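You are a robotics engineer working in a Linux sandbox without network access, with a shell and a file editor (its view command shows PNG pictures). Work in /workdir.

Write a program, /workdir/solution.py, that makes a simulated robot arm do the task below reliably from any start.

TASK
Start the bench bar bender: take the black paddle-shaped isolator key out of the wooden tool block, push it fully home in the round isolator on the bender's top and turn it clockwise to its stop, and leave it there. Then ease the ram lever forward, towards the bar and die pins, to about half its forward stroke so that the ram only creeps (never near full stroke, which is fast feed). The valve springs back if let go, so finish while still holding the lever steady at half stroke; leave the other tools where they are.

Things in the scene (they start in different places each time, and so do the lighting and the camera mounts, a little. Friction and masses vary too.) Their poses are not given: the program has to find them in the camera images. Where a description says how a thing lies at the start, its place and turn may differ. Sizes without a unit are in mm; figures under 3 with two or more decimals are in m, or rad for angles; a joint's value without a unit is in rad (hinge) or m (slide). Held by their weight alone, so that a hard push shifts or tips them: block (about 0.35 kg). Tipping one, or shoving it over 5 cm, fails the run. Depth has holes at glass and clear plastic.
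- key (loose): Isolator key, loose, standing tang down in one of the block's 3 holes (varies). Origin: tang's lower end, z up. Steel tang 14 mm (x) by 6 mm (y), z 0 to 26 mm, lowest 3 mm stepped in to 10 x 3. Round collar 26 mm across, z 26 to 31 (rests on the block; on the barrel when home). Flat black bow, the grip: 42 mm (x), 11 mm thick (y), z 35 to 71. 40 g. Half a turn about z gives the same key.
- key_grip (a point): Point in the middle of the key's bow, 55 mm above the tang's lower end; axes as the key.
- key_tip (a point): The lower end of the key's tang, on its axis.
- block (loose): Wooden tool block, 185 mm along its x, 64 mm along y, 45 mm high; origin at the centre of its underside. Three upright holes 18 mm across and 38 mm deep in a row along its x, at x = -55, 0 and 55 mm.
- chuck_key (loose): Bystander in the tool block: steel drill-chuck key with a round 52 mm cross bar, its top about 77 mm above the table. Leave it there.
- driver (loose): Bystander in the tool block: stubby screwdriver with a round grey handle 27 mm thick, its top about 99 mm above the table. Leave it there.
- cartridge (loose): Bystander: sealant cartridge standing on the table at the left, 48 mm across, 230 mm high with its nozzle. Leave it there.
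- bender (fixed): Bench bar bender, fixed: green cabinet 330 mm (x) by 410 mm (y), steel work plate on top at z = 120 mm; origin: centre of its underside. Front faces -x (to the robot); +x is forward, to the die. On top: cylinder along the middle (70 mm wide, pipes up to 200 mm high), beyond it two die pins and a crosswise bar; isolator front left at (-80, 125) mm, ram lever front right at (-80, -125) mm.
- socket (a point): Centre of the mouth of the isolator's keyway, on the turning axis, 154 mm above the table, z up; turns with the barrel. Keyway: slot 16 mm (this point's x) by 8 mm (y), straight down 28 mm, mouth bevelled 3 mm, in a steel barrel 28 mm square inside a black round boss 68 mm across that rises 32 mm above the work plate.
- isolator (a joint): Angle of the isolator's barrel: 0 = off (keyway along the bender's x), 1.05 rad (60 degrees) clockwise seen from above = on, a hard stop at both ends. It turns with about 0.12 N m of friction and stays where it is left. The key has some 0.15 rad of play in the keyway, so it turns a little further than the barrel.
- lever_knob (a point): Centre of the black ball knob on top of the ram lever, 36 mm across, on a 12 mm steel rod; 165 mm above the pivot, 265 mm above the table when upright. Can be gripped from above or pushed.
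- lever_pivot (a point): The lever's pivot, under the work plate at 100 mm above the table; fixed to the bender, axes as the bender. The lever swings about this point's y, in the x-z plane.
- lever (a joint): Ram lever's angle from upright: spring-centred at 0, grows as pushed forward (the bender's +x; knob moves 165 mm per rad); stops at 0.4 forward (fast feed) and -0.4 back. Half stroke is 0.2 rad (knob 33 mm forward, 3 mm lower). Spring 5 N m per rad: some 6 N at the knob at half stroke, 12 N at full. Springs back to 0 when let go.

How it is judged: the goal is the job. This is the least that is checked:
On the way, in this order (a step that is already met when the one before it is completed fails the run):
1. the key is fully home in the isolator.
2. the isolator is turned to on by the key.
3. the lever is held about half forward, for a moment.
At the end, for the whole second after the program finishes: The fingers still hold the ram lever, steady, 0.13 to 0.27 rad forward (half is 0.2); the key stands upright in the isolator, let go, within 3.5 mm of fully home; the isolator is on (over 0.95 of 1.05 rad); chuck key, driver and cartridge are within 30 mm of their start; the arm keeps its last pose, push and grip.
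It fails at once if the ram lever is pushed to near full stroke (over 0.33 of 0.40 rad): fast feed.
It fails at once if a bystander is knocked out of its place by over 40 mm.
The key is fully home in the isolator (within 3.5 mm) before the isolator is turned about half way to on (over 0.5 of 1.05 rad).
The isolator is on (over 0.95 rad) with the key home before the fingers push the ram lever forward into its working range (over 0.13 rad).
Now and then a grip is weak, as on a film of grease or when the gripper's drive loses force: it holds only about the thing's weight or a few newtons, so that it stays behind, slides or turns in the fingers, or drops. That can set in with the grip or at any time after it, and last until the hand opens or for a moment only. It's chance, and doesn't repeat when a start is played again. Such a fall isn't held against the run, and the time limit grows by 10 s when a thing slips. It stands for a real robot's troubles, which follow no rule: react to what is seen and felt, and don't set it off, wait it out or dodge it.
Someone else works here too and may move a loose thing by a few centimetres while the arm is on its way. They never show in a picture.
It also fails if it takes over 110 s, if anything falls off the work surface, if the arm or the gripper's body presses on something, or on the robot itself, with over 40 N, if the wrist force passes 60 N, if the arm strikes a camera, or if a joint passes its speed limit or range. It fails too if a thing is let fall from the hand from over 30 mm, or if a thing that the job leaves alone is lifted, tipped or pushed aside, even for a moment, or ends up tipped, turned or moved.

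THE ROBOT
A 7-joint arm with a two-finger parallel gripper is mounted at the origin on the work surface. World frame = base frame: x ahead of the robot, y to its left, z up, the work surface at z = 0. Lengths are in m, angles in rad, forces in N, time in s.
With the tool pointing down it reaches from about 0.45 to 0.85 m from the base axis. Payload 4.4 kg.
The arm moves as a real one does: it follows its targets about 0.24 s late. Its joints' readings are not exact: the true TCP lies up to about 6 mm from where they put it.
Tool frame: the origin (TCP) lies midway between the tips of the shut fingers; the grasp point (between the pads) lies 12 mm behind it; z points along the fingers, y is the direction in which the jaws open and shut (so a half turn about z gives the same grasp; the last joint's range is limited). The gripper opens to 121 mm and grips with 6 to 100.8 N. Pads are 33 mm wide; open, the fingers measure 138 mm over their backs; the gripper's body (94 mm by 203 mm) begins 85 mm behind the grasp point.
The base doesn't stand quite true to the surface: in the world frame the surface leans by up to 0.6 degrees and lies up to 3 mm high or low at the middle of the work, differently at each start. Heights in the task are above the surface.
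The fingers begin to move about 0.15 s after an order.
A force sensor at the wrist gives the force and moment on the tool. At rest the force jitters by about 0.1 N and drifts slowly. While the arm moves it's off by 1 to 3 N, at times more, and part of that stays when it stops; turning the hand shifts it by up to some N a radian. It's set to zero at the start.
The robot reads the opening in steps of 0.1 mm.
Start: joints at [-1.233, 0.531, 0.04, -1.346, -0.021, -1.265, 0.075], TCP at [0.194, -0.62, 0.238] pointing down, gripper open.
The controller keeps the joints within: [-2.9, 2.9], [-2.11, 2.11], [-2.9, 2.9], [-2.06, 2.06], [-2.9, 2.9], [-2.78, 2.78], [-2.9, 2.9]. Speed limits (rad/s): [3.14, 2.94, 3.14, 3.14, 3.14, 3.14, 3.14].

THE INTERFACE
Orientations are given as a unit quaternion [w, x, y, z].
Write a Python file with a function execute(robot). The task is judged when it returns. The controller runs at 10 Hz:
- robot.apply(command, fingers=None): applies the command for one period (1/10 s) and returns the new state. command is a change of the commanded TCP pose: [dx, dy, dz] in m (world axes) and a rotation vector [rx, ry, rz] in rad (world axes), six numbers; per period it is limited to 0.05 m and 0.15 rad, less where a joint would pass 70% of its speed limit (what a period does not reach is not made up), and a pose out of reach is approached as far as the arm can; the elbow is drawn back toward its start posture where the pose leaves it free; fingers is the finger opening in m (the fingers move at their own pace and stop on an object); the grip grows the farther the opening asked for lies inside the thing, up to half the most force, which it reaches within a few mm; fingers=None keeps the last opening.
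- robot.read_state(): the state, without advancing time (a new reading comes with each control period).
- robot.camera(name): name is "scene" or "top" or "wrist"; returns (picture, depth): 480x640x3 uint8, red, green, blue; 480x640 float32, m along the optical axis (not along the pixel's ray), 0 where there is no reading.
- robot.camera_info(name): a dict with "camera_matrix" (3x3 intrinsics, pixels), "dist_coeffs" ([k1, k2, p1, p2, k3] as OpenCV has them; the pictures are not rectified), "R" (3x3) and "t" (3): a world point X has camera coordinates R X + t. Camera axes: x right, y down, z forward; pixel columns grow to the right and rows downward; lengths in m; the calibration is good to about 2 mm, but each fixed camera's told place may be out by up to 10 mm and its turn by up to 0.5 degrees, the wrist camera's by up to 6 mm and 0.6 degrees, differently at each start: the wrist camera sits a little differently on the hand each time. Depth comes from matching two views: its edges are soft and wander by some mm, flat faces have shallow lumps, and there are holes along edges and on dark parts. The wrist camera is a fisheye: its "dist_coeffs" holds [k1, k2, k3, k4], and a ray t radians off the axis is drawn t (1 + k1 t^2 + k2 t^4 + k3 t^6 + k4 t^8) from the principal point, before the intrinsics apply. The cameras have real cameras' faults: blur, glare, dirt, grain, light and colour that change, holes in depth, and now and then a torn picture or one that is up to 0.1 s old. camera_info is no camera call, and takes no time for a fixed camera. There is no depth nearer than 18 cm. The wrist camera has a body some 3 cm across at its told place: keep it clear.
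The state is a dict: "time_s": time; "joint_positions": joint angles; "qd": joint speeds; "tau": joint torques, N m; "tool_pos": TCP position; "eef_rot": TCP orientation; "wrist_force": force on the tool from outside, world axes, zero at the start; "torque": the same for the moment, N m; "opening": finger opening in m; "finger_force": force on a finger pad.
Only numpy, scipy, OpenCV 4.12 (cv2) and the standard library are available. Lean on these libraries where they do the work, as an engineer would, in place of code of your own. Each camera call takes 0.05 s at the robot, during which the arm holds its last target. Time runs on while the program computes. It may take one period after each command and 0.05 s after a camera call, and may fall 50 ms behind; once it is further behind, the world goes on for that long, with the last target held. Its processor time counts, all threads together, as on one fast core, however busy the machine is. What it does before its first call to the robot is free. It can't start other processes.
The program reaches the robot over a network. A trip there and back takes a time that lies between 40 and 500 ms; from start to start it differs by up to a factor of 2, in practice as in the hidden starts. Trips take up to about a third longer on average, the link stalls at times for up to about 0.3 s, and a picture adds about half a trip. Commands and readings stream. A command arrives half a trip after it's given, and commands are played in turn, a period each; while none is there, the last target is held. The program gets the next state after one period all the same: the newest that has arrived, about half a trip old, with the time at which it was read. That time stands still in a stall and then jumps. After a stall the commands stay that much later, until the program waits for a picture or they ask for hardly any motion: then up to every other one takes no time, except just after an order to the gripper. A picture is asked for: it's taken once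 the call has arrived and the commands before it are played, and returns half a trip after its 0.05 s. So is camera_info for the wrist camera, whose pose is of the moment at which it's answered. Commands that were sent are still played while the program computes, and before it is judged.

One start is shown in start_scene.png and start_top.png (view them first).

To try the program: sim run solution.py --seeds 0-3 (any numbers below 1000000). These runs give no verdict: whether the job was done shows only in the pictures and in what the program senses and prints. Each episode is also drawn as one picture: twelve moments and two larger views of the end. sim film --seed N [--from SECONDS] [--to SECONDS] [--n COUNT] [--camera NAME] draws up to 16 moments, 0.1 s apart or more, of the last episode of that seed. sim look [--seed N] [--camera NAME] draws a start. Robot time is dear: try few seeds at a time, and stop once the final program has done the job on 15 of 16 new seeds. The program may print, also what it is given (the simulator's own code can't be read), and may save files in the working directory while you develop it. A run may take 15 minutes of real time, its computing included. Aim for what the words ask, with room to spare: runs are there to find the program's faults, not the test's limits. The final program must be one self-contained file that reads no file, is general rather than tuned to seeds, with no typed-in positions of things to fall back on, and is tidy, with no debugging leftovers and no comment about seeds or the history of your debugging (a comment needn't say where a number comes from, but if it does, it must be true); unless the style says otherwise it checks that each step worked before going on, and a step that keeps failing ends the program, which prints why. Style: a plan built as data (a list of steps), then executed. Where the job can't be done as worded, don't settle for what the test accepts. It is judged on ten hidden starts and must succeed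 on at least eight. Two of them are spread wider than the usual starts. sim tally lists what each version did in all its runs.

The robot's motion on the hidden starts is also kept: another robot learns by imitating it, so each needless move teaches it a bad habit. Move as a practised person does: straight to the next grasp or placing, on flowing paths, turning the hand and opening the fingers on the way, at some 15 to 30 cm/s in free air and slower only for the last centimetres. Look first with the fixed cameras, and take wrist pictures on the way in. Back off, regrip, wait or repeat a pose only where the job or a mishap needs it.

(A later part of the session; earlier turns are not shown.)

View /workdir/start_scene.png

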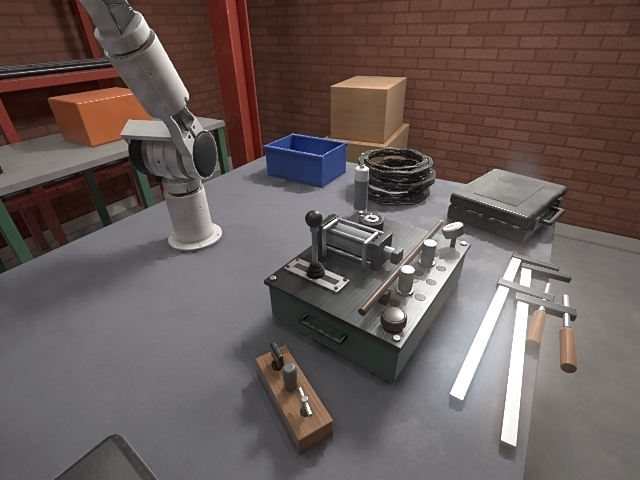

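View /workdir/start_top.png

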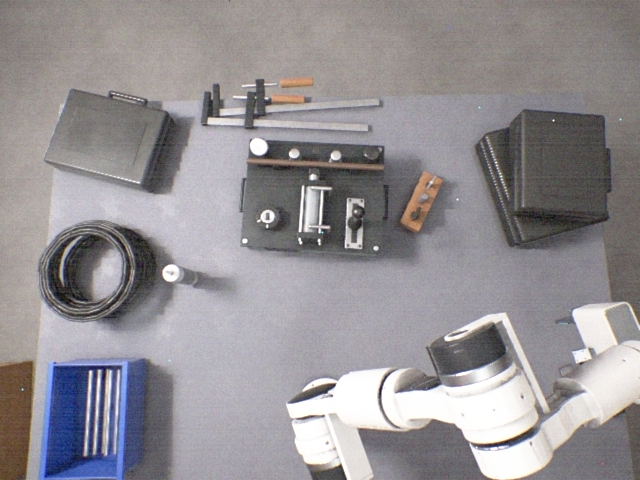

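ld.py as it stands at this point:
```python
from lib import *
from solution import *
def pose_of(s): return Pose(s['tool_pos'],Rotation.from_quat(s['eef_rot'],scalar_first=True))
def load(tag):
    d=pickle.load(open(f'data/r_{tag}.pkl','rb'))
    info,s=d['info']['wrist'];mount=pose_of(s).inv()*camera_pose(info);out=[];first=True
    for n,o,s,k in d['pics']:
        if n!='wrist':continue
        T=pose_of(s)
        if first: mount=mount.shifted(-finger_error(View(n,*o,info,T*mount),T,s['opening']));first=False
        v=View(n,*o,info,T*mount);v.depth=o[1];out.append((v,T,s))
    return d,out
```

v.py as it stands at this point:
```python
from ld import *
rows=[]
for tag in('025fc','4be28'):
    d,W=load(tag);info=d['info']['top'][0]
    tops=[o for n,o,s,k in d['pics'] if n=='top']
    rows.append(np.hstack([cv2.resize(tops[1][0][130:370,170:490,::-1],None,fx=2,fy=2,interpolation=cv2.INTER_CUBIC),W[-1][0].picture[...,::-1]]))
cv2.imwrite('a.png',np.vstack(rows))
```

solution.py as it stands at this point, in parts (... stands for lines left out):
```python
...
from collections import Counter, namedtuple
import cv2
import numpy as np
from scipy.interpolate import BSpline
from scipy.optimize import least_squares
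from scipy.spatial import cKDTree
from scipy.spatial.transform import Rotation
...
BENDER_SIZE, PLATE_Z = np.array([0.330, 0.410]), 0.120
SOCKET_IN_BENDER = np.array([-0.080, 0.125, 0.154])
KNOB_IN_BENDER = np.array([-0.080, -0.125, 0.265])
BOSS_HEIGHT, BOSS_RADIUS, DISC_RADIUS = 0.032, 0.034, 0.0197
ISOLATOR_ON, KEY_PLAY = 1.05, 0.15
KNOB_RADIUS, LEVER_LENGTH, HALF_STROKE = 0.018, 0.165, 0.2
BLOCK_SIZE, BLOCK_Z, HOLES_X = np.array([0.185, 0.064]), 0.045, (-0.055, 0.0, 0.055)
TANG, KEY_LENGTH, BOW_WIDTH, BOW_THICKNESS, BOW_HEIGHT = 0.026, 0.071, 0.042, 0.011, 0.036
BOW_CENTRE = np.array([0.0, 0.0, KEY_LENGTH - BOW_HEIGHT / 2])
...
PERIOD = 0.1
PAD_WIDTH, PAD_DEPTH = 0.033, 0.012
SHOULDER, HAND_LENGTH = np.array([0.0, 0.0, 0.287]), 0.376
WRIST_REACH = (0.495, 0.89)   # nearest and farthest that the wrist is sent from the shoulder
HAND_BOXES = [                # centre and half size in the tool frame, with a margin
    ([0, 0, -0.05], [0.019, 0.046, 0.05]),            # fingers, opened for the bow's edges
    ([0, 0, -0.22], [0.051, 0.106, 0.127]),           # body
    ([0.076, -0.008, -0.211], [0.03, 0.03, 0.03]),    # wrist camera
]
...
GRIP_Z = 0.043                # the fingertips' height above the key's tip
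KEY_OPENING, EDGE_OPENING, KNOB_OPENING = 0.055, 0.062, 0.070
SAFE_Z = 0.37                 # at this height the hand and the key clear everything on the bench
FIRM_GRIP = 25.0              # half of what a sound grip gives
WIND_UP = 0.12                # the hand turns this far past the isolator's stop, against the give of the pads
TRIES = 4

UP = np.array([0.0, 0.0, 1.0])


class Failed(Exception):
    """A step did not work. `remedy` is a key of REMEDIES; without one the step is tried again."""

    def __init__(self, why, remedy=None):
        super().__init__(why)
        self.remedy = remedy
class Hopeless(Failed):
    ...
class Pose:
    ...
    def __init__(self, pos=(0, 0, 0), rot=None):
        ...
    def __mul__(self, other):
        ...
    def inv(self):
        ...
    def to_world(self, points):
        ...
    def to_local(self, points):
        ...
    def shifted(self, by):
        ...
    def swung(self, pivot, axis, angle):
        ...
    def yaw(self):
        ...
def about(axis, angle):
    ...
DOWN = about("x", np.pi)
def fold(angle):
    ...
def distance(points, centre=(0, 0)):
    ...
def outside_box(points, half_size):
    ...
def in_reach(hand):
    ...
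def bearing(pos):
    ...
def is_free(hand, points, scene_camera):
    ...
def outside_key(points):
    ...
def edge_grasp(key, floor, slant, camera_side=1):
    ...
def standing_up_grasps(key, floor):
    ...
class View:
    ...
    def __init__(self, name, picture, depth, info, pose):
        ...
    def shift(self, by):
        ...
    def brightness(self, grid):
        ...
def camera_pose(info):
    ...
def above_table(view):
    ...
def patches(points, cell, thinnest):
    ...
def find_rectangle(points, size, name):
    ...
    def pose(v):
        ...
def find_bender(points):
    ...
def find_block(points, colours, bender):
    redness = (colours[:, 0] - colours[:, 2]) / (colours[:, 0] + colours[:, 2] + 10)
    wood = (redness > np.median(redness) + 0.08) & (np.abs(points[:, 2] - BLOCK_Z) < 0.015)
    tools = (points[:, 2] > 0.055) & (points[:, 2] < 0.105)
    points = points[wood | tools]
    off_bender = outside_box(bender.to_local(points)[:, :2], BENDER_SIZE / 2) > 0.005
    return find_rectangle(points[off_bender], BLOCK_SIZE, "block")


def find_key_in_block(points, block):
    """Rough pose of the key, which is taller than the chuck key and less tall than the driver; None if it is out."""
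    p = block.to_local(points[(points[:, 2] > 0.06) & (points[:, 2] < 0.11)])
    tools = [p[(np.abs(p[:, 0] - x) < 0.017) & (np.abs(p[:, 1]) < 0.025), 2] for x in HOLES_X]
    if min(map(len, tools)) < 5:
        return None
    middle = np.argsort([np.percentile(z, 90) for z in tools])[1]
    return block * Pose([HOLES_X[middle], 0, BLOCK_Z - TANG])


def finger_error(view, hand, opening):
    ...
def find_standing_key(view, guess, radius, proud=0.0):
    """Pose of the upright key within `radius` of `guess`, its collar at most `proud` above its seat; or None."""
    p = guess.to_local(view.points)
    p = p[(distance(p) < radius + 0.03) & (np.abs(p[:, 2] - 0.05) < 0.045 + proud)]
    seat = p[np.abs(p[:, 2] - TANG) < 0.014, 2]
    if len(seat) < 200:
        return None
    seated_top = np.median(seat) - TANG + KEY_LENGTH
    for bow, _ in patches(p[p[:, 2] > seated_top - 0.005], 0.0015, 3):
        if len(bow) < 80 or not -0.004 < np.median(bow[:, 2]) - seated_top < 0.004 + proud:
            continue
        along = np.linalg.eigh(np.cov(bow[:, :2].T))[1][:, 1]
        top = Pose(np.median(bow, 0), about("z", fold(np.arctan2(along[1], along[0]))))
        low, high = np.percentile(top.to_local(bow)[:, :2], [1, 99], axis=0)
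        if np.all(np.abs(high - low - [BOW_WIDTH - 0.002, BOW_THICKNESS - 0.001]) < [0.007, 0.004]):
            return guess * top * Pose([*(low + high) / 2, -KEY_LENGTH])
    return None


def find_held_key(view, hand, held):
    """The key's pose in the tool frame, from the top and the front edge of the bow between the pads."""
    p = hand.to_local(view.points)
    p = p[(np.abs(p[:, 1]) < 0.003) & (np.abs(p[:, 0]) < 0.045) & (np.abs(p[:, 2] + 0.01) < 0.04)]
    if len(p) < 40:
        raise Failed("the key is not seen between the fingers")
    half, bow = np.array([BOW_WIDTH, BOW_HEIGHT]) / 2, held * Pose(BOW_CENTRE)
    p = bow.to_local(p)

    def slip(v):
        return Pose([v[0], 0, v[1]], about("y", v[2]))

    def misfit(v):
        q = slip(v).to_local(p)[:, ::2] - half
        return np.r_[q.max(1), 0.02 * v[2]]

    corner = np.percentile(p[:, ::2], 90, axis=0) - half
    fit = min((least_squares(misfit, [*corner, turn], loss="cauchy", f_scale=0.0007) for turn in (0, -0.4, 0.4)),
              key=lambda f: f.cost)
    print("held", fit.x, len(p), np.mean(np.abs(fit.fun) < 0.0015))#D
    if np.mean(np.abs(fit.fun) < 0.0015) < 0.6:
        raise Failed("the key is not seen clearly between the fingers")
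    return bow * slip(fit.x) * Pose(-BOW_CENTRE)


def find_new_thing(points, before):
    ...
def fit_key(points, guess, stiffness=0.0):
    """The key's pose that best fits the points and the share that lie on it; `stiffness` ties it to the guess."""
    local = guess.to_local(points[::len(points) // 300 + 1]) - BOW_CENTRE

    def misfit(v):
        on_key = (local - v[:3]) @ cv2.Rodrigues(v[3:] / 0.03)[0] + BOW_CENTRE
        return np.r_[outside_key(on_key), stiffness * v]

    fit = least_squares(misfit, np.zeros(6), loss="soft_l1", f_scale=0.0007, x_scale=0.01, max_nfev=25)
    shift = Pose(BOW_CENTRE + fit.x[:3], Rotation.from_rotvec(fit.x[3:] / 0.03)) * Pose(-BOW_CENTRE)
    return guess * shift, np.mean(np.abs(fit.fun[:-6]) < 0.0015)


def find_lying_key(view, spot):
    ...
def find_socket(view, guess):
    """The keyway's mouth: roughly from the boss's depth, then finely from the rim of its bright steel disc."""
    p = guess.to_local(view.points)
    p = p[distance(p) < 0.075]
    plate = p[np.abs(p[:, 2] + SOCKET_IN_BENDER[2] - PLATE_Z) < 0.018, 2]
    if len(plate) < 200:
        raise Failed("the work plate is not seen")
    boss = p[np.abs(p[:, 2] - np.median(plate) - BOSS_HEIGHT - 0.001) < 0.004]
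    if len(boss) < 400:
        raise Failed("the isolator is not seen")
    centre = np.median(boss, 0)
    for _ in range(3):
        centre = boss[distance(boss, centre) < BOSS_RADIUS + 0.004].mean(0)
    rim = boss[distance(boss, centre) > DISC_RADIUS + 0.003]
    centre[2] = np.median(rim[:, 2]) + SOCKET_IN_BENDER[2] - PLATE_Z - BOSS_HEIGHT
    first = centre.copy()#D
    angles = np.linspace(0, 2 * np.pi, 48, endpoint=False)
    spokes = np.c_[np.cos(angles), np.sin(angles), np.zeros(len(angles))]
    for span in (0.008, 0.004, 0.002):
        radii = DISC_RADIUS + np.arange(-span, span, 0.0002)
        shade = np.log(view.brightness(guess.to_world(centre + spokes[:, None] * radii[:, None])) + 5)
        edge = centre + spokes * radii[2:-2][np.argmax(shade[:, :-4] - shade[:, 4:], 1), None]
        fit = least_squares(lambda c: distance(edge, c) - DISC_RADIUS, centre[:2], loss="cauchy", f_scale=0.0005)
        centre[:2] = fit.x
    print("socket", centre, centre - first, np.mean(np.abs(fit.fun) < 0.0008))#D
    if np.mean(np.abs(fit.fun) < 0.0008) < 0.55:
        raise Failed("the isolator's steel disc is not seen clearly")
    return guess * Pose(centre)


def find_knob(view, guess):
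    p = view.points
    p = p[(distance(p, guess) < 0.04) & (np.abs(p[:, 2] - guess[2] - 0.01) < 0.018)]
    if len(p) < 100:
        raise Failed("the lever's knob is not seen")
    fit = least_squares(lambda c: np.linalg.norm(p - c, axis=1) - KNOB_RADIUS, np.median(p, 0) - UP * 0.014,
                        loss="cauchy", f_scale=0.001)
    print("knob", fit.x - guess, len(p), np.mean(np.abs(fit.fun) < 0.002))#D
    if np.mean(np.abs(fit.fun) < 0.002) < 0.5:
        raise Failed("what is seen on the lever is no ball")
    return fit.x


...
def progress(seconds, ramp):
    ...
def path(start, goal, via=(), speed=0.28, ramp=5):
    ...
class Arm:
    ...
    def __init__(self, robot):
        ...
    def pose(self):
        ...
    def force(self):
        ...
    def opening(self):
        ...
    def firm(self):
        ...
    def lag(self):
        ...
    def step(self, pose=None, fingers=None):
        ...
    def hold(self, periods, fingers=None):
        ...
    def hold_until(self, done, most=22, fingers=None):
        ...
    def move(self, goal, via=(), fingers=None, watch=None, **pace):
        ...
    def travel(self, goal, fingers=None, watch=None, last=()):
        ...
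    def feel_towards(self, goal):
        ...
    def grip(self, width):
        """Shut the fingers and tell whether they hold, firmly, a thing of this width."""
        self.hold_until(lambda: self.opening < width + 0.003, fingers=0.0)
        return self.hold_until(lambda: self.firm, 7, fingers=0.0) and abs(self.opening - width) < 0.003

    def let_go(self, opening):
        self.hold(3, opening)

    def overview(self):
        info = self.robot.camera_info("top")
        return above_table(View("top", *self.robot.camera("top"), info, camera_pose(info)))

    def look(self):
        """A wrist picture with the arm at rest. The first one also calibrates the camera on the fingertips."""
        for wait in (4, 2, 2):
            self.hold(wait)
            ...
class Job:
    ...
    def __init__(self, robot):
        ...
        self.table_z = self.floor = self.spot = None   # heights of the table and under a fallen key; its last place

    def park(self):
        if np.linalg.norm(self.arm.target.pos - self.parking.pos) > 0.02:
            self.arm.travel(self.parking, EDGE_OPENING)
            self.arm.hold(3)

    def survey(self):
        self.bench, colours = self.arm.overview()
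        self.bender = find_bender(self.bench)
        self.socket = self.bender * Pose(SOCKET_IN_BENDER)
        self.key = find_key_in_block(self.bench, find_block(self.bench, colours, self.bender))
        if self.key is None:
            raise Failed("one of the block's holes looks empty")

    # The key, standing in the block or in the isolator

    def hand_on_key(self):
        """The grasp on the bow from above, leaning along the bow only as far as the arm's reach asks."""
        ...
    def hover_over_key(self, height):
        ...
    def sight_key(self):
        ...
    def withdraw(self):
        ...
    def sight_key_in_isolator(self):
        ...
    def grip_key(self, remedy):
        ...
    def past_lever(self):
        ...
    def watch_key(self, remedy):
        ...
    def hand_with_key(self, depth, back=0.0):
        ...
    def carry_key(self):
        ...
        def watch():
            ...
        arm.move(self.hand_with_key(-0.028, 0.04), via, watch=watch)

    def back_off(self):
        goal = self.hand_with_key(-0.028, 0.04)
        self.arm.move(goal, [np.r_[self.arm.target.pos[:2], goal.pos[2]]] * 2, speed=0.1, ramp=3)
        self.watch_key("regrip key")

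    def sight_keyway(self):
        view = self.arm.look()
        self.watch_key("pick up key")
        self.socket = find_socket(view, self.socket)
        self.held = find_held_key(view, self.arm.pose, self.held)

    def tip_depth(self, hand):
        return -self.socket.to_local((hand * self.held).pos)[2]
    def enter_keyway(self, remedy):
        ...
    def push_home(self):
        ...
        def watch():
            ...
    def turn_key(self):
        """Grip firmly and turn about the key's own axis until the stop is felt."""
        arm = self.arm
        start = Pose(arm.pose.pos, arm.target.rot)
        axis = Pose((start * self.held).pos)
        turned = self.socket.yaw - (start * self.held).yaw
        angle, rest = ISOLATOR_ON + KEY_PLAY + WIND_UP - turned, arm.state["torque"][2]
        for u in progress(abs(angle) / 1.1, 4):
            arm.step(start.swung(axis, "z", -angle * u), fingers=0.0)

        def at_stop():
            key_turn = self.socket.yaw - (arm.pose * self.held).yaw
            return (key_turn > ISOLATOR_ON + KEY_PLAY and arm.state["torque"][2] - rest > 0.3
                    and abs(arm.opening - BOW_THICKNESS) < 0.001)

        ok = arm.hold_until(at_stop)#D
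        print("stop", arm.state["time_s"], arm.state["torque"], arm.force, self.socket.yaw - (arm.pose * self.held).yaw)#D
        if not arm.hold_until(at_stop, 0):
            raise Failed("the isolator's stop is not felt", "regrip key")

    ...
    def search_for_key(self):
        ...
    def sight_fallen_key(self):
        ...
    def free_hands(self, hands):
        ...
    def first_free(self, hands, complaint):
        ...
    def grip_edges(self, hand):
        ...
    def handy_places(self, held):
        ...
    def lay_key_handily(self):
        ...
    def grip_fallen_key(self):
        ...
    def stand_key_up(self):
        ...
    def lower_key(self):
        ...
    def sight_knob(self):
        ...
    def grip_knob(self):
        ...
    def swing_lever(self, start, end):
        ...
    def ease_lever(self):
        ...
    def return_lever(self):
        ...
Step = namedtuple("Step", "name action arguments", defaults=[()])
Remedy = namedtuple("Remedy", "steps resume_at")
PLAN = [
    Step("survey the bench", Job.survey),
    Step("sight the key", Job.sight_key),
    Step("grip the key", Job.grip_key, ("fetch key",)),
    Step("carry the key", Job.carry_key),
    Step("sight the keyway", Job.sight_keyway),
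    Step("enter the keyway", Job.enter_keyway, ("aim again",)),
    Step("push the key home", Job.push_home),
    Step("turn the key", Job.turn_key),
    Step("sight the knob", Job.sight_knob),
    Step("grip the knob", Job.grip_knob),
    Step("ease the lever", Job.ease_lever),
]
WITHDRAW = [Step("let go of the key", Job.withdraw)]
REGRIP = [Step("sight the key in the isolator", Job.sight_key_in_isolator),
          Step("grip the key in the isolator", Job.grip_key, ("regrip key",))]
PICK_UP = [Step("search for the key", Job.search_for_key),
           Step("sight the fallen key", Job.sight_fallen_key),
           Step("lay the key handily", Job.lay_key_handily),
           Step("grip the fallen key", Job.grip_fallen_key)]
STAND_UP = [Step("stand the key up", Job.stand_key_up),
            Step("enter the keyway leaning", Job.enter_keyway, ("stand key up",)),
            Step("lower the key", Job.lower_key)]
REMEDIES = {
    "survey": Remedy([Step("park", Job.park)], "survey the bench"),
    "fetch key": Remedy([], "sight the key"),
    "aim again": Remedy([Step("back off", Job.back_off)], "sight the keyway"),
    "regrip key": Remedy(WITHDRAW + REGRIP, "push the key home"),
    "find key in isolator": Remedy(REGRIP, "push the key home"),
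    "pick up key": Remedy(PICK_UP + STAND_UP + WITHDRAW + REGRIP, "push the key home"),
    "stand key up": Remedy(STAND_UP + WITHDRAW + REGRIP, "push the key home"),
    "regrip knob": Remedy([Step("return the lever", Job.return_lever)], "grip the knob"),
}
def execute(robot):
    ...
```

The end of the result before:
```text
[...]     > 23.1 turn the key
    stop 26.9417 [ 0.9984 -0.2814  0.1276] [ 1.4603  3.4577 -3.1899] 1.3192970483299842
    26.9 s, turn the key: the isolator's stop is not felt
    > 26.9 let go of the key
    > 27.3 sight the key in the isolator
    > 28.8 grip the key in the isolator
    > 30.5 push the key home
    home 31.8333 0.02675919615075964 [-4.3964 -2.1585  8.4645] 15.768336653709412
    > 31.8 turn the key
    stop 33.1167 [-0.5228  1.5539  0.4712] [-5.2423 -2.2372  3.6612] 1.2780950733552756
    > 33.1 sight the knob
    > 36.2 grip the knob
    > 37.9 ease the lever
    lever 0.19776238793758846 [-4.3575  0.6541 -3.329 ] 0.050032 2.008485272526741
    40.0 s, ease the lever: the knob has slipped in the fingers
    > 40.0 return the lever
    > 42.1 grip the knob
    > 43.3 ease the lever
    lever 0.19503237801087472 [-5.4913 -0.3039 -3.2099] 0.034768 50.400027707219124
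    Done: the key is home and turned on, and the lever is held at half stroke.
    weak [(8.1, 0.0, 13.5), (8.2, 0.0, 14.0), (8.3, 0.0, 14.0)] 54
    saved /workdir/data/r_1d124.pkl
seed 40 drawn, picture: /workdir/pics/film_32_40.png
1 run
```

```bash
cd /workdir; python3 - <<'E'
s=open('solution.py').read()
def rep(a,b):
    global s
    assert s.count(a)==1,(s.count(a),a)
    s=s.replace(a,b)
rep("""            return guess * top * Pose([*(low + high) / 2, -KEY_LENGTH])""",
"""            # Of the bow's two ends only the one that faces the camera is sharp in depth.
            return guess * top * Pose([high[0] - BOW_WIDTH / 2, (low[1] + high[1]) / 2, -KEY_LENGTH])""")
rep("the front edge of the bow between the pads.","the front edge of the bow between the pads; or None.")
rep('''        raise Failed("the key is not seen between the fingers")''','        return None')
rep('''        raise Failed("the key is not seen clearly between the fingers")''','        return None')
rep('''        self.held = find_held_key(view, self.arm.pose, self.held)
''','''        self.held = (find_held_key(view, self.arm.pose, self.held)
                     or find_held_key(self.arm.look(), self.arm.pose, self.held) or self.held)
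''')
rep('''    def sight_keyway(self):
''','''    def sight_keyway(self):
        """Measure the keyway and, in the same picture, how the key sits in the fingers."""
''')
rep("    first = centre.copy()#D\n","    rough = centre.copy()\n")
rep("centre - first","centre - rough")
rep('''    if np.mean(np.abs(fit.fun) < 0.0008) < 0.55:
        raise Failed("the isolator's steel disc is not seen clearly")
    return guess * Pose(centre)''','''    if np.mean(np.abs(fit.fun) < 0.0008) > 0.55:
        return guess * Pose(centre)
    low, high = np.percentile(boss[distance(boss, rough) < BOSS_RADIUS + 0.006, :2], [0.5, 99.5], axis=0)
    if np.any(high - low < 2 * BOSS_RADIUS - 0.008):
        raise Failed("the isolator is not seen clearly")
    return guess * Pose([*(low + high) / 2, rough[2]])''')
rep('''def find_knob(view, guess):
''','''def find_knob(view, guess):
    """Centre of the ball near `guess`; `guess` itself if the depth on the black knob is too poor to improve on it."""
''')
rep('''        raise Failed("the lever's knob is not seen")''',"        return guess")
rep('''    if np.mean(np.abs(fit.fun) < 0.002) < 0.5:
        raise Failed("what is seen on the lever is no ball")
    return fit.x''','''    return fit.x if np.mean(np.abs(fit.fun) < 0.002) > 0.5 else guess''')
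rep('''    def overview(self):
        info = self.robot.camera_info("top")
        return above_table(View("top", *self.robot.camera("top"), info, camera_pose(info)))''','''    def overview(self, name="top"):
        info = self.robot.camera_info(name)
        return above_table(View(name, *self.robot.camera(name), info, camera_pose(info)))''')
a=s.index("        self.key = find_key_in_block(self.bench");b=s.index("        if self.key is None:")
s=s[:a]+'''        try:
            self.key = find_key_in_block(self.bench, find_block(self.bench, colours, self.bender))
        except Failed:
            self.key = None
        if self.key is None:
            points, colours = self.arm.overview("scene")
            self.key = find_key_in_block(points, find_block(points, colours, self.bender))
'''+s[b:]
rep("    def survey(self):\n",'    def survey(self):\n        """Find the bender and the key from above; if the block is hidden from there, from the side."""\n')
rep('UP = np.array([0.0, 0.0, 1.0])\n','UP = np.array([0.0, 0.0, 1.0])\ncv2.setNumThreads(1)\n')
open('solution.py','w').write(s)
E
cat > v.py <<'E'
from ld import *
import glob,time,io,contextlib
for k in range(6):
    d=pickle.load(open(f'data/g{k}.pkl','rb'));o=[]
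    p,c=above_table(View('top',*d['top'][0],d['top'][1],camera_pose(d['top'][1])));b=find_bender(p);o.append(find_key_in_block(p,find_block(p,c,b)).pos)
    p,c=above_table(View('scene',*d['scene'][0],d['scene'][1],camera_pose(d['scene'][1])));o.append(find_key_in_block(p,find_block(p,c,b)).pos);print(o)
for f in sorted(glob.glob('data/r_*.pkl')):
    tag=f[7:12];d,W=load(tag);info=d['info']['top'][0];t=time.process_time()
    p,c=above_table(View('top',*d['pics'][0][1],info,camera_pose(info)));b=find_bender(p);bl=find_block(p,c,b);key=find_key_in_block(p,bl);t=time.process_time()-t
    red=(c[:,0]-c[:,2])/(c[:,0]+c[:,2]+10);q=bl.to_local(p);m=(outside_box(q[:,:2],BLOCK_SIZE/2)<-.005)&(abs(q[:,2]-.045)<.008)
    hs=[q[(abs(q[:,0]-x)<.017)&(abs(q[:,1])<.025)&(q[:,2]>.06)&(q[:,2]<.11),2] for x in HOLES_X]
    k=find_standing_key(W[0][0],key,.07)
    v,T,s=W[-1];kn=''
    if abs(s['opening']-.035)<.002:
        x=T.to_local(v.points);x=x[(abs(x[:,1])<.016)&(abs(x[:,0])<.02)&(abs(x[:,2]+.02)<.02)]
        if len(x)>30:kn=least_squares(lambda c:np.linalg.norm(x-c,axis=1)-.018,[0,0,-.012],loss='cauchy',f_scale=.001).x
    print(tag,'%.2fs'%t,b.pos[:2],round(b.yaw,2),'red %.2f'%(np.percentile(red[m],20)-np.median(red)),np.sort([np.percentile(h,90) for h in hs]),min(map(len,hs)),k and k.pos[:2]-key.pos[:2],kn)
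E
OMP_NUM_THREADS=1 python3 v.py
```

```text
[array([ 0.615 , -0.3332,  0.019 ]), array([ 0.6128, -0.3318,  0.019 ])]
[array([ 0.4992, -0.2924,  0.019 ]), array([ 0.497 , -0.2935,  0.019 ])]
[array([ 0.3744, -0.4176,  0.019 ]), array([0.5291, 0.6422, 0.019 ])]
[array([ 0.4192, -0.3974,  0.019 ]), array([ 0.4288, -0.4131,  0.019 ])]
[array([ 0.4304, -0.2125,  0.019 ]), array([ 0.4199, -0.2088,  0.019 ])]
[array([ 0.4493, -0.4278,  0.019 ]), array([ 0.4537, -0.4302,  0.019 ])]
025fc 0.06s [0.6505 0.0305] -0.0 red 0.19 [0.0731 0.089  0.099 ] 31 [-0.0062  0.0002] 
03f65 0.52s [0.5656 0.0405] 0.04 red 0.23 [0.0767 0.0911 0.1019] 37 [0.0007 0.0115] [-0.001   0.0003 -0.0121]
0d69f 0.07s [0.6149 0.0955] -0.18 red 0.23 [0.0749 0.0895 0.0979] 30 None 
110a5 0.08s [0.5656 0.0405] 0.04 red 0.23 [0.0767 0.0911 0.1019] 37 [0.0005 0.0112] 
161fc 0.08s [0.5827 0.0702] 0.01 red 0.23 [0.0735 0.0859 0.0985] 29 [0.0005 0.0144] [-0.0007  0.0003 -0.0121]
1ad26 0.23s [0.5892 0.0418] 0.05 red 0.25 [0.0751 0.0885 0.1027] 36 [0.0096 0.0076] [-0.0015  0.0006 -0.012 ]
1d124 0.69s [0.6149 0.0955] -0.18 red 0.23 [0.0749 0.0895 0.0979] 30 None [-0.0011  0.0002 -0.0122]
2b614 0.14s [0.6295 0.053 ] -0.06 red 0.26 [0.0745 0.0898 0.0985] 36 [-0.0088  0.0078] [-0.0014  0.0004 -0.012 ]
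2d6c0 0.07s [0.5605 0.0818] -0.19 red 0.12 [0.0743 0.0891 0.1007] 29 [0.0133 0.0023] 
3c8ec 0.07s [0.5943 0.052 ] 0.08 red 0.24 [0.0763 0.0865 0.0977] 33 [0.0158 0.0014] [-0.0011  0.     -0.0122]
47567 0.07s [0.6244 0.0915] -0.16 red 0.19 [0.0748 0.0893 0.1001] 40 [0.004  0.0133] [-0.0008  0.     -0.0122]
4b591 0.07s [0.6438 0.0496] -0.14 red 0.26 [0.0766 0.0904 0.0993] 34 [ 0.0094 -0.0005] 
4be28 0.21s [0.5753 0.1055] -0.07 red 0.20 [0.0749 0.0889 0.1012] 25 [ 0.0006 -0.0118] 
66adc 0.07s [0.6489 0.132 ] -0.1 red 0.18 [0.0738 0.0896 0.0988] 32 [-0.0058 -0.0056] 
6cbef 0.07s [0.5605 0.0818] -0.19 red 0.12 [0.0743 0.0891 0.1007] 29 [0.0135 0.0022] 
8afc0 0.07s [0.6425 0.0846] -0.16 red 0.23 [0.0784 0.0871 0.0983] 28 [0.0071 0.0025] 
94b18 0.22s [0.6505 0.0305] -0.0 red 0.19 [0.0731 0.089  0.099 ] 31 [-0.0065  0.0003] 
9b3ef 0.07s [0.6381 0.1165] 0.13 red 0.19 [0.0736 0.0893 0.0982] 27 [ 0.0081 -0.0011] [-0.0005  0.0002 -0.0113]
9d959 0.07s [0.5722 0.0679] 0.04 red 0.27 [0.078  0.0856 0.0984] 32 [0.0049 0.0109] 
a0abf 0.80s [0.5833 0.0807] 0.0 red 0.27 [0.0781 0.0911 0.0969] 31 [ 0.0068 -0.0059] [-0.0014  0.0004 -0.0119]
a5980 0.07s [0.5813 0.1428] -0.12 red 0.26 [0.078  0.0872 0.0983] 36 [ 0.002  -0.0049] 
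fa3df 0.07s [0.6415 0.1024] -0.17 red 0.24 [0.0774 0.0851 0.0975] 32 [-0.0099 -0.0042] [-0.0011  0.0004 -0.0124]
ff617 0.43s [0.567 0.02 ] -0.03 red 0.16 [0.0756 0.0895 0.0996] 33 [0.0083 0.0046] [-0.0009  0.0005 -0.0119]
```

```bash
cd /workdir; python3 - <<'E'
s=open('solution.py').read()
a=s.index("    wood = (redness");b=s.index("    off_bender =")
s=s[:a]+'''    wood = points[(redness > np.median(redness) + 0.06) & (np.abs(points[:, 2] - BLOCK_Z) < 0.015)]
    tools = points[(points[:, 2] > 0.055) & (points[:, 2] < 0.105)]
    over_wood = np.isfinite(cKDTree(wood[:, :2]).query(tools[:, :2], distance_upper_bound=0.015)[0])
    points = np.r_[wood, tools[over_wood]]
'''+s[b:]
s=s.replace("        if not arm.hold_until(at_stop, 0):","        if not arm.hold_until(at_stop):")
open('debug_version.py','w').write(s)
open('solution.py','w').write(''.join(l for l in s.splitlines(True) if not l.rstrip().endswith('#D')))
E
OMP_NUM_THREADS=1 python3 v.py | cut -c1-110; awk 'length>120' solution.py; sed -n '395,900p' solution.py
```

```text
[array([ 0.6157, -0.3322,  0.019 ]), array([ 0.6123, -0.3311,  0.019 ])]
[array([ 0.4987, -0.2922,  0.019 ]), array([ 0.4981, -0.2943,  0.019 ])]
[array([ 0.3738, -0.417 ,  0.019 ]), array([ 0.3698, -0.4072,  0.019 ])]
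[array([ 0.4186, -0.3972,  0.019 ]), array([ 0.4291, -0.4132,  0.019 ])]
[array([ 0.432 , -0.2127,  0.019 ]), array([ 0.4179, -0.2077,  0.019 ])]
[array([ 0.4496, -0.4282,  0.019 ]), array([ 0.4515, -0.4297,  0.019 ])]
025fc 0.10s [0.6505 0.0305] -0.0 red 0.19 [0.0731 0.089  0.099 ] 31 [-0.007  -0.0004] 
03f65 1.07s [0.5656 0.0405] 0.04 red 0.23 [0.0766 0.0912 0.1019] 38 [0.0013 0.011 ] [-0.001   0.0003 -0.0121]
0d69f 0.07s [0.6149 0.0955] -0.18 red 0.23 [0.0749 0.0895 0.0979] 30 None 
110a5 0.08s [0.5656 0.0405] 0.04 red 0.23 [0.0766 0.0912 0.1019] 38 [0.0011 0.0106] 
161fc 0.07s [0.5827 0.0702] 0.01 red 0.23 [0.0735 0.0859 0.0985] 29 [0.0006 0.0134] [-0.0007  0.0003 -0.0121]
1ad26 0.08s [0.5892 0.0418] 0.05 red 0.25 [0.0751 0.0885 0.1027] 36 [0.0096 0.0065] [-0.0015  0.0006 -0.012 ]
1d124 0.08s [0.6149 0.0955] -0.18 red 0.23 [0.0749 0.0895 0.0979] 30 None [-0.0011  0.0002 -0.0122]
2b614 0.07s [0.6295 0.053 ] -0.06 red 0.26 [0.0747 0.0898 0.0985] 37 [-0.0075  0.0081] [-0.0014  0.0004 -0.012
2d6c0 0.07s [0.5605 0.0818] -0.19 red 0.12 [0.0743 0.0892 0.1007] 28 [0.0118 0.0022] 
3c8ec 0.07s [0.5943 0.052 ] 0.08 red 0.24 [0.0763 0.0861 0.0977] 33 [0.0151 0.0017] [-0.0011  0.     -0.0122]
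47567 0.07s [0.6244 0.0915] -0.16 red 0.18 [0.0751 0.0893 0.1   ] 39 [0.0001 0.0125] [-0.0008  0.     -0.0122]
4b591 0.07s [0.6438 0.0496] -0.14 red 0.26 [0.0765 0.0904 0.0993] 35 [ 0.0096 -0.0013] 
4be28 0.07s [0.5753 0.1055] -0.07 red 0.20 [0.0749 0.0889 0.1012] 25 [ 0.001  -0.0119] 
66adc 0.07s [0.6489 0.132 ] -0.1 red 0.18 [0.0738 0.0896 0.0988] 32 [-0.0062 -0.0055] 
6cbef 0.07s [0.5605 0.0818] -0.19 red 0.12 [0.0743 0.0892 0.1007] 28 [0.012 0.002] 
8afc0 0.08s [0.6425 0.0846] -0.16 red 0.23 [0.0783 0.087  0.0983] 29 [0.0077 0.0023] 
94b18 0.07s [0.6505 0.0305] -0.0 red 0.19 [0.0731 0.089  0.099 ] 31 [-0.0073 -0.0003] 
9b3ef 0.06s [0.6381 0.1165] 0.13 red 0.19 [0.0736 0.0893 0.0982] 27 [ 0.0079 -0.0008] [-0.0005  0.0002 -0.0113
9d959 0.06s [0.5722 0.0679] 0.04 red 0.27 [0.078  0.0855 0.0984] 33 [0.0045 0.0115] 
a0abf 0.09s [0.5833 0.0807] 0.0 red -0.15 [0.0929 0.1016 0.1023] 37 None [-0.0014  0.0004 -0.0119]
a5980 0.07s [0.5813 0.1428] -0.12 red 0.26 [0.078  0.0871 0.0984] 36 [ 0.002  -0.0043] 
fa3df 0.07s [0.6415 0.1024] -0.17 red 0.24 [0.0772 0.085  0.0975] 33 [-0.0094 -0.0055] [-0.0011  0.0004 -0.012
ff617 0.30s [0.567 0.02 ] -0.03 red 0.16 [0.0756 0.0895 0.0996] 33 [0.0076 0.0047] [-0.0009  0.0005 -0.0119]
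        return guess * Pose(centre)
    low, high = np.percentile(boss[distance(boss, rough) < BOSS_RADIUS + 0.006, :2], [0.5, 99.5], axis=0)
    if np.any(high - low < 2 * BOSS_RADIUS - 0.008):
        raise Failed("the isolator is not seen clearly")
    return guess * Pose([*(low + high) / 2, rough[2]])


def find_knob(view, guess):
    """Centre of the ball near `guess`; `guess` itself if the depth on the black knob is too poor to improve on it."""
    p = view.points
    p = p[(distance(p, guess) < 0.04) & (np.abs(p[:, 2] - guess[2] - 0.01) < 0.018)]
    if len(p) < 100:
        return guess
    fit = least_squares(lambda c: np.linalg.norm(p - c, axis=1) - KNOB_RADIUS, np.median(p, 0) - UP * 0.014,
                        loss="cauchy", f_scale=0.001)
    return fit.x if np.mean(np.abs(fit.fun) < 0.002) > 0.5 else guess


# ---------------------------------------------------------------- moving

def progress(seconds, ramp):
    """Share of the way done after each period: `seconds` at full pace, eased in and out over `ramp` periods."""
    periods = int(np.ceil(seconds / PERIOD)) + ramp
    middle = np.arange(periods) + 0.5
    pace = np.sin(np.minimum(1, np.minimum(middle, periods - middle) / ramp) * np.pi / 2) ** 2
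    return np.cumsum(pace) / pace.sum()


def path(start, goal, via=(), speed=0.28, ramp=5):
    """A pose for each period on a smooth curve that cuts the corners `via`; the hand turns on the way."""
    corners = np.array([start.pos, *via, goal.pos])
    degree = min(2, len(corners) - 1)
    knots = np.r_[np.zeros(degree), np.linspace(0, 1, len(corners) - degree + 1), np.ones(degree)]
    curve = BSpline(knots, corners, degree)(np.linspace(0, 1, 200))
    along = np.r_[0, np.cumsum(np.linalg.norm(np.diff(curve, axis=0), axis=1))]
    turn = (goal.rot * start.rot.inv()).as_rotvec()
    return [Pose([np.interp(u * along[-1], along, c) for c in curve.T], Rotation.from_rotvec(turn * u) * start.rot)
            for u in progress(max(along[-1] / speed, np.linalg.norm(turn) / 0.9), ramp)]


class Arm:
    """The robot, commanded in whole poses."""

    def __init__(self, robot):
        self.robot = robot
        self.state = robot.read_state()
        self.target = self.pose
        self.wrist_info = self.mount = None

    @property
    def pose(self):
        return Pose(self.state["tool_pos"], Rotation.from_quat(self.state["eef_rot"], scalar_first=True))

    @property
    def force(self):
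        return np.array(self.state["wrist_force"], float)

    @property
    def opening(self):
        return self.state["opening"]

    @property
    def firm(self):
        return self.state["finger_force"] > FIRM_GRIP

    @property
    def lag(self):
        """How far the last reading is from the target: in m, with a radian counting as 0.1 m."""
        off = self.target.inv() * self.pose
        return max(np.linalg.norm(off.pos), 0.1 * off.rot.magnitude())

    def step(self, pose=None, fingers=None):
        pose = pose or self.target
        command = np.r_[pose.pos - self.target.pos, (pose.rot * self.target.rot.inv()).as_rotvec()]
        self.state, self.target = self.robot.apply(command, fingers=fingers), pose

    def hold(self, periods, fingers=None):
        for _ in range(periods):
            self.step(fingers=fingers)

    def hold_until(self, done, most=22, fingers=None):
        for _ in range(most):
            if done():
                break
            self.step(fingers=fingers)
        return done()

    def move(self, goal, via=(), fingers=None, watch=None, **pace):
        """Move to `goal`; `watch` is called each period and may raise Failed."""
        for pose in path(self.target, goal, via, **pace):
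            self.step(pose, fingers)
            if watch:
                watch()

    def travel(self, goal, fingers=None, watch=None, last=()):
        """Move up, over everything and down again, by way of the corners `last`."""
        ends = (self.target.pos, (*last, goal.pos)[0])
        rise, fall = ([np.r_[p[:2], z] for z in ((p[2] + 2 * SAFE_Z) / 3, SAFE_Z)] for p in ends)
        self.move(goal, [*rise, *fall[::-1], *last], fingers, watch)

    def feel_towards(self, goal):
        """Creep straight to `goal`, and stop early on touching something."""
        self.hold_until(lambda: self.lag < 0.002)
        start, rest = self.target, self.force
        length = np.linalg.norm(goal.pos - start.pos)
        way, asked = (goal.pos - start.pos) / length, 0.0
        for _ in range(80):
            reached = (self.pose.pos - start.pos) @ way
            if reached > length - 0.001:
                return
            if (rest - self.force) @ way > 5:
                self.step(start.shifted(way * (reached - 0.001)))
                return
            asked = min(length, asked + 0.001, max(reached, 0.0) + 0.003)
            self.step(start.shifted(way * asked))

    def grip(self, width):
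        """Shut the fingers and tell whether they hold, firmly, a thing of this width."""
        self.hold_until(lambda: self.opening < width + 0.003, fingers=0.0)
        return self.hold_until(lambda: self.firm, 7, fingers=0.0) and abs(self.opening - width) < 0.003

    def let_go(self, opening):
        self.hold(3, opening)

    def overview(self, name="top"):
        info = self.robot.camera_info(name)
        return above_table(View(name, *self.robot.camera(name), info, camera_pose(info)))

    def look(self):
        """A wrist picture with the arm at rest. The first one also calibrates the camera on the fingertips."""
        for wait in (4, 2, 2):
            self.hold(wait)
            picture, depth = self.robot.camera("wrist")
            self.state = self.robot.read_state()
            if self.lag < 0.0018:
                break
        self.target = hand = self.pose
        if self.mount is not None:
            return View("wrist", picture, depth, self.wrist_info, hand * self.mount)
        self.wrist_info = self.robot.camera_info("wrist")
        view = View("wrist", picture, depth, self.wrist_info, camera_pose(self.wrist_info))
        view.shift(-hand.rot.apply(finger_error(view, hand, self.opening)))
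        self.mount = hand.inv() * view.pose
        return view


# ---------------------------------------------------------------- the steps

class Job:
    """The steps, and what is known of the scene so far."""

    def __init__(self, robot):
        self.arm = Arm(robot)
        self.bender = self.socket = self.key = None    # poses in the world
        self.held = None                               # the key's pose in the tool frame
        self.pivot = self.on_knob = None               # the lever's pivot, and the hand's pose on the upright lever
        self.parking = self.arm.target                 # where the arm leaves the top camera's view free
        self.bench = self.obstacles = None             # the bench's points at the start, and after a fall
        self.table_z = self.floor = self.spot = None   # heights of the table and under a fallen key; its last place

    def park(self):
        if np.linalg.norm(self.arm.target.pos - self.parking.pos) > 0.02:
            self.arm.travel(self.parking, EDGE_OPENING)
            self.arm.hold(3)

    def survey(self):
        """Find the bender and the key from above; if the block is hidden from there, from the side."""
        self.bench, colours = self.arm.overview()
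        self.bender = find_bender(self.bench)
        self.socket = self.bender * Pose(SOCKET_IN_BENDER)
        try:
            self.key = find_key_in_block(self.bench, find_block(self.bench, colours, self.bender))
        except Failed:
            self.key = None
        if self.key is None:
            points, colours = self.arm.overview("scene")
            self.key = find_key_in_block(points, find_block(points, colours, self.bender))
        if self.key is None:
            raise Failed("one of the block's holes looks empty")

    # The key, standing in the block or in the isolator

    def hand_on_key(self):
        """The grasp on the bow from above, leaning along the bow only as far as the arm's reach asks."""
        grasps = [self.key * Pose([0, 0, GRIP_Z], about("y", lean) * DOWN)
                  for lean in sorted(np.linspace(-0.4, 0.4, 17), key=abs)]
        return next(filter(in_reach, grasps), grasps[0])

    def hover_over_key(self, height):
        arm = self.arm
        hover = self.hand_on_key().shifted(self.key.rot.apply([-0.01, 0, height]))
        ends = np.array([arm.target.pos, hover.pos])
        if distance(*ends) > 0.1 and self.bender.to_local(ends)[:, 1].max() > KNOB_IN_BENDER[1] - 0.1:
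            arm.travel(hover, KEY_OPENING)
        elif ends[0, 2] < ends[1, 2]:
            arm.move(hover, [np.r_[ends[0, :2], ends[1, 2]]], KEY_OPENING)
        else:
            arm.move(hover, [np.r_[ends[1, :2], min(ends[0, 2], ends[1, 2] + 0.1)]], KEY_OPENING)
        return arm.look()

    def sight_key(self):
        """Reach to just above the key and measure it; if it has been moved out of view, look from higher up."""
        untouched = self.held is None
        for height, radius in ((0.065, 0.07), (0.14, 0.13)):
            key = find_standing_key(self.hover_over_key(height), self.key, radius, proud=0.0 if untouched else 0.015)
            if key is not None:
                break
        else:
            raise Failed("the key is not seen standing in the block", "survey" if untouched else "pick up key")
        self.key, self.spot = key, key.pos
        if untouched:
            self.table_z = key.pos[2] + TANG - BLOCK_Z

    def withdraw(self):
        """Let go of the key in the isolator, and note how it is turned."""
        arm = self.arm
        halfway = self.socket.yaw - ISOLATOR_ON / 2
        yaw = halfway + fold((arm.target * self.held).yaw - halfway)
        self.key = Pose(self.socket.pos - UP * TANG, about("z", yaw))
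        arm.let_go(EDGE_OPENING)
        if arm.target.rot.apply(-UP)[2] < 0.9:
            arm.move(arm.target.shifted(UP * 0.08))

    def sight_key_in_isolator(self):
        key = find_standing_key(self.hover_over_key(0.075), self.key, 0.02, proud=TANG)
        if key is None:
            raise Failed("the key does not stand in the isolator", "pick up key")
        self.key = key

    def grip_key(self, remedy):
        arm, hand = self.arm, self.hand_on_key()
        sideways = distance(hand.pos, arm.target.pos)
        via = [np.r_[hand.pos[:2], arm.target.pos[2]]] + [hand.pos + UP * 0.04] * bool(sideways > 0.02)
        arm.move(hand, via, speed=0.16, ramp=3)
        arm.hold(1)
        gripped = arm.grip(BOW_THICKNESS)
        self.held = arm.pose.inv() * self.key
        if not gripped:
            arm.let_go(KEY_OPENING)
            raise Failed("the fingers have no firm hold of the key", remedy)

    def past_lever(self):
        """Two corners of the way between block and isolator, which passes on the robot's side of the lever."""
        x = min(KNOB_IN_BENDER[0] - 0.095, np.mean(self.bender.to_local([self.key.pos, self.socket.pos])[:, 0]))
        return list(self.bender.to_world([[x, KNOB_IN_BENDER[1] - 0.07, 0.26], [x, SOCKET_IN_BENDER[1] - 0.03, 0.29]]))

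    def watch_key(self, remedy):
        self.spot = self.arm.pose.pos
        if self.arm.opening < BOW_THICKNESS / 2:
            raise Failed("the key has slipped out of the fingers", remedy)

    def hand_with_key(self, depth, back=0.0):
        """The hand's pose that puts the key's tip `depth` below the keyway's mouth and `back` short of it."""
        return self.socket * Pose([-back, 0, -depth]) * self.held.inv()

    def carry_key(self):
        arm = self.arm
        via = [np.r_[arm.target.pos[:2], 0.24], *self.past_lever()]

        def watch():
            self.watch_key("fetch key" if distance(arm.pose.pos, self.key.pos) < 0.03 else "pick up key")

        arm.move(self.hand_with_key(-0.028, 0.04), via, watch=watch)

    def back_off(self):
        goal = self.hand_with_key(-0.028, 0.04)
        self.arm.move(goal, [np.r_[self.arm.target.pos[:2], goal.pos[2]]] * 2, speed=0.1, ramp=3)
        self.watch_key("regrip key")

    def sight_keyway(self):
        """Measure the keyway and, in the same picture, how the key sits in the fingers."""
        view = self.arm.look()
        self.watch_key("pick up key")
        self.socket = find_socket(view, self.socket)
        self.held = (find_held_key(view, self.arm.pose, self.held)
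                     or find_held_key(self.arm.look(), self.arm.pose, self.held) or self.held)

    def tip_depth(self, hand):
        return -self.socket.to_local((hand * self.held).pos)[2]

    def enter_keyway(self, remedy):
        """Lead the tip through the bevel. The target stays close to the reading, which bounds the force."""
        arm, rest = self.arm, self.arm.force
        arm.move(self.hand_with_key(0.0), [self.hand_with_key(-0.022).pos, self.hand_with_key(-0.012).pos],
                 speed=0.12, ramp=3)
        for _ in range(40):
            reached, asked = self.tip_depth(arm.pose), self.tip_depth(arm.target)
            self.watch_key("regrip key")
            if (arm.force - rest)[2] > 22:
                break
            if reached > 0.002:
                return
            arm.step(self.hand_with_key(min(asked + 0.0015, max(reached, 0.0) + 0.004)))
        raise Failed("the key's tang does not enter the keyway", remedy)

    def push_home(self):
        """Slide the key down until its collar is felt on the barrel.

        The grip is light meanwhile, so that a key that meets something early slides in the fingers.
        """
        arm = self.arm

        def watch():
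            if arm.force[2] > 12 and self.tip_depth(arm.pose) < TANG - 0.003:
                raise Failed("the key stops short of where it should", "regrip key")

        arm.move(arm.target.shifted(-UP * (TANG - 0.001 - self.tip_depth(arm.target))),
                 fingers=min(arm.opening, BOW_THICKNESS - 0.0002) - 0.00015, watch=watch, speed=0.04, ramp=2)
        for _ in range(60):
            reached, asked = self.tip_depth(arm.pose), self.tip_depth(arm.target)
            if reached > TANG - 0.003 and arm.force[2] > 6 and asked - reached > 0.0005:
                return
            if reached > TANG + 0.003:
                break
            watch()
            arm.step(arm.target.shifted(-UP * np.clip(max(reached, TANG - 0.001) + 0.002 - asked, 0, 0.001)))
        raise Failed("the key's collar is not felt on the barrel", "regrip key")

    def turn_key(self):
        """Grip firmly and turn about the key's own axis until the stop is felt."""
        arm = self.arm
        start = Pose(arm.pose.pos, arm.target.rot)
        axis = Pose((start * self.held).pos)
        turned = self.socket.yaw - (start * self.held).yaw
        angle, rest = ISOLATOR_ON + KEY_PLAY + WIND_UP - turned, arm.state["torque"][2]
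        for u in progress(abs(angle) / 1.1, 4):
            arm.step(start.swung(axis, "z", -angle * u), fingers=0.0)

        def at_stop():
            key_turn = self.socket.yaw - (arm.pose * self.held).yaw
            return (key_turn > ISOLATOR_ON + KEY_PLAY and arm.state["torque"][2] - rest > 0.3
                    and abs(arm.opening - BOW_THICKNESS) < 0.001)

        if not arm.hold_until(at_stop):
            raise Failed("the isolator's stop is not felt", "regrip key")

    # The key, fallen. It is gripped across the bow's edges by a leaning hand, stood in the keyway, and let go.

    def search_for_key(self):
        arm = self.arm
        self.park()
        points, colours = arm.overview()
        block = find_block(points, colours, self.bender)
        off_block = outside_box(block.to_local(points)[:, :2], BLOCK_SIZE / 2) > 0.006
        on_bender = outside_box(self.bender.to_local(points)[:, :2], BENDER_SIZE / 2) < 0
        where = off_block & (on_bender | (points[:, 2] < 0.04)) & (distance(points, self.spot) < 0.35)
        spot = find_new_thing(points[where], self.bench)
        if spot is None:
            key = find_key_in_block(points, block)
            if key is None:
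                raise Failed("the key is nowhere to be seen")
            self.key = key
            raise Failed("the key has fallen back into the block", "fetch key")
        if distance(spot, self.socket.pos) < 0.025 and spot[2] > SOCKET_IN_BENDER[2] + TANG:
            self.key = self.socket.shifted(-UP * TANG)
            raise Failed("the key has fallen into the keyway", "find key in isolator")
        self.obstacles = points[(points[:, 2] > 0.012) & (distance(points, spot) > 0.045)][::2] + UP * self.table_z
        self.spot = spot + UP * self.table_z

    def sight_fallen_key(self):
        arm, upright = self.arm, about("z", bearing(self.spot))
        hovers = [Pose(self.spot, upright) * Pose([-0.03, 0, height], about("y", lean) * DOWN)
                  for height in (0.08, 0.12, 0.16, 0.2) for lean in (0.0, 0.2)]
        hover = self.first_free(hovers, "the hand cannot get above the fallen key")
        if distance(hover.pos, arm.target.pos) > 0.1:
            arm.travel(hover, 2 * KEY_OPENING)
        else:
            arm.move(hover, fingers=2 * KEY_OPENING)
        view = arm.look()
        self.key, self.floor = find_lying_key(view, self.spot)
        seen_at = self.key.to_world([0, 0, 0.045])
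        self.obstacles[:, :2] += np.clip(seen_at - self.spot, -0.015, 0.015)[:2]
        self.spot = seen_at
        near = view.points[(distance(view.points, self.spot) < 0.08) & (view.points[:, 2] > self.floor + 0.006)]
        near = near[(outside_key(self.key.to_local(near)) > 0.007) & (near[:, 2] < hover.pos[2] - 0.015)]
        self.obstacles = np.r_[self.obstacles[distance(self.obstacles, self.spot) > 0.07], near[::3]]

    def free_hands(self, hands):
        scene_camera = camera_pose(self.arm.robot.camera_info("scene")).pos
        return (hand for hand in hands if is_free(hand, self.obstacles, scene_camera))

    def first_free(self, hands, complaint):
        hand = next(self.free_hands(hands), None)
        if hand is None:
            raise Hopeless(complaint)
        return hand

    def grip_edges(self, hand):
        arm = self.arm
        arm.move(hand * Pose(-UP * 0.06), fingers=EDGE_OPENING)
        arm.move(hand * Pose(-UP * 0.008), speed=0.12, ramp=3)
        arm.feel_towards(hand)
        if not arm.grip(BOW_WIDTH):
            arm.let_go(EDGE_OPENING)
            raise Failed("the fingers have no firm hold of the fallen key", "pick up key")
        self.held = arm.pose.inv() * self.key

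    def handy_places(self, held):
        """Poses for the lying key on bare table from which it can be stood up, the nearest first."""
        spots = [about("z", b).apply([r, 0, 0]) for r in (0.54, 0.60, 0.66) for b in np.arange(-1.2, 1.0, 0.15)]
        lying, tree = Pose(self.key.to_world(BOW_CENTRE)), cKDTree(self.obstacles[:, :2])
        heading = bearing(self.key.rot.apply(UP))
        for spot in sorted(spots, key=lambda p: distance(p, self.key.pos)):
            if len(tree.query_ball_point(spot[:2], 0.08)) > 3:
                continue
            spot[2] = lying.pos[2] - self.floor + self.table_z
            for turn in (0.0, 0.8, -0.8, 1.65, -1.65):
                place = self.key.swung(lying, "z", bearing(spot) + turn - heading).shifted(spot - lying.pos)
                hand = place * held.inv()
                if (abs(hand.yaw - (self.key * held.inv()).yaw) < 3.0 and any(self.free_hands([hand]))
                        and any(self.free_hands(standing_up_grasps(place, self.table_z)))):
                    yield place

    def lay_key_handily(self):
        """If the hand has no room to lean where the key lies, lay it where it has."""
        arm = self.arm
        if any(self.free_hands(standing_up_grasps(self.key, self.floor))):
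            return
        square = np.arccos(self.key.rot.apply(UP)[2])
        hand = self.first_free([edge_grasp(self.key, self.floor, square + lean, side)
                                for lean in sorted(np.linspace(-0.7, 0.7, 29), key=abs) for side in (1, -1)],
                               "the hand has no room to grip the fallen key")
        place = next(self.handy_places(hand.inv() * self.key), None)
        if place is None:
            raise Hopeless("there is no room to lay the key down")
        self.grip_edges(hand)
        hand = place * self.held.inv()
        arm.travel(hand.shifted(UP * 0.007), watch=lambda: self.watch_key("pick up key"))
        arm.feel_towards(hand.shifted(-UP * 0.01))
        arm.let_go(EDGE_OPENING)
        self.spot = place.to_world([0, 0, 0.045])
        self.sight_fallen_key()

    def grip_fallen_key(self):
        self.grip_edges(self.first_free(standing_up_grasps(self.key, self.floor), "the hand has no room to lean"))

    def stand_key_up(self):
        """Look at the keyway with the hand upright, then lean the hand over so that the tang points into it."""
        arm = self.arm
        hover = self.socket * Pose([-0.04, 0, 0.085], DOWN)
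        if distance(hover.pos, arm.target.pos) > 0.1 or arm.target.pos[2] < self.socket.pos[2]:
            arm.travel(hover, watch=lambda: self.watch_key("pick up key"))
        else:
            arm.move(hover, [arm.target.pos + UP * 0.06])
        view = arm.look()
        self.watch_key("pick up key")
        self.socket = find_socket(view, self.socket)
        p = arm.pose.to_local(view.points)
        p = p[(np.abs(p[:, 1]) < BOW_WIDTH / 2 - 0.003) & (outside_key(self.held.to_local(p)) < 0.008)]
        if len(p) > 50:
            self.held = fit_key(p, self.held, stiffness=0.7)[0]
        if self.bender.to_local(self.hand_with_key(0.0).to_world(-UP))[1] > SOCKET_IN_BENDER[1]:
            self.held = self.held * Pose(rot=about("z", np.pi))
        arm.move(self.hand_with_key(-0.04), watch=lambda: self.watch_key("pick up key"))

    def lower_key(self):
        self.arm.feel_towards(self.hand_with_key(TANG / 2))

    # The lever

    def sight_knob(self):
        """Let go, go over to the knob with the jaws along the lever's stroke, and measure it."""
        arm = self.arm
        guess = self.socket.to_world(KNOB_IN_BENDER - SOCKET_IN_BENDER)
        hover = Pose(guess + UP * 0.04, self.bender.rot * about("z", -np.pi / 2) * DOWN)
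        if distance(hover.pos, arm.target.pos) > 0.05:
            arm.let_go(KNOB_OPENING)
            arm.move(hover, [np.r_[arm.target.pos[:2], hover.pos[2]], hover.pos + UP * 0.025])
        knob = find_knob(arm.look(), guess)
        self.pivot = Pose(knob - UP * LEVER_LENGTH, self.bender.rot)
        self.on_knob = Pose(knob - UP * PAD_DEPTH, hover.rot)

    def grip_knob(self):
        arm = self.arm
        arm.move(self.on_knob, speed=0.16, ramp=3)
        arm.hold(1)
        if not arm.grip(2 * KNOB_RADIUS):
            arm.let_go(KNOB_OPENING)
            arm.hold_until(lambda: arm.opening > KNOB_OPENING - 0.01)
            raise Failed("the fingers have no firm hold of the knob")

    def swing_lever(self, start, end):
        for u in progress(0.8, 4):
            self.arm.step(self.on_knob.swung(self.pivot, "y", start + (end - start) * u))

    def ease_lever(self):
        """Hand and lever swing as one, so the knob stays put between the pads."""
        arm = self.arm
        self.swing_lever(0.0, HALF_STROKE)
        arm.hold_until(lambda: arm.lag < 0.002)
        arm.hold(3)
        x, _, z = self.pivot.to_local(arm.pose.to_world([0, 0, -PAD_DEPTH]))
        if not arm.firm or abs(arm.opening - 2 * KNOB_RADIUS) > 0.004:
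            raise Failed("the knob has slipped in the fingers", "regrip knob")
        if abs(np.arctan2(x, z) - HALF_STROKE) > 0.03:
            raise Failed("the lever is not at half stroke", "regrip knob")

    def return_lever(self):
        arm = self.arm
        self.swing_lever(HALF_STROKE, 0.0)
        arm.hold(2)
        arm.let_go(KNOB_OPENING)
        arm.hold_until(lambda: arm.opening > KNOB_OPENING - 0.01)


# ---------------------------------------------------------------- the plan
```

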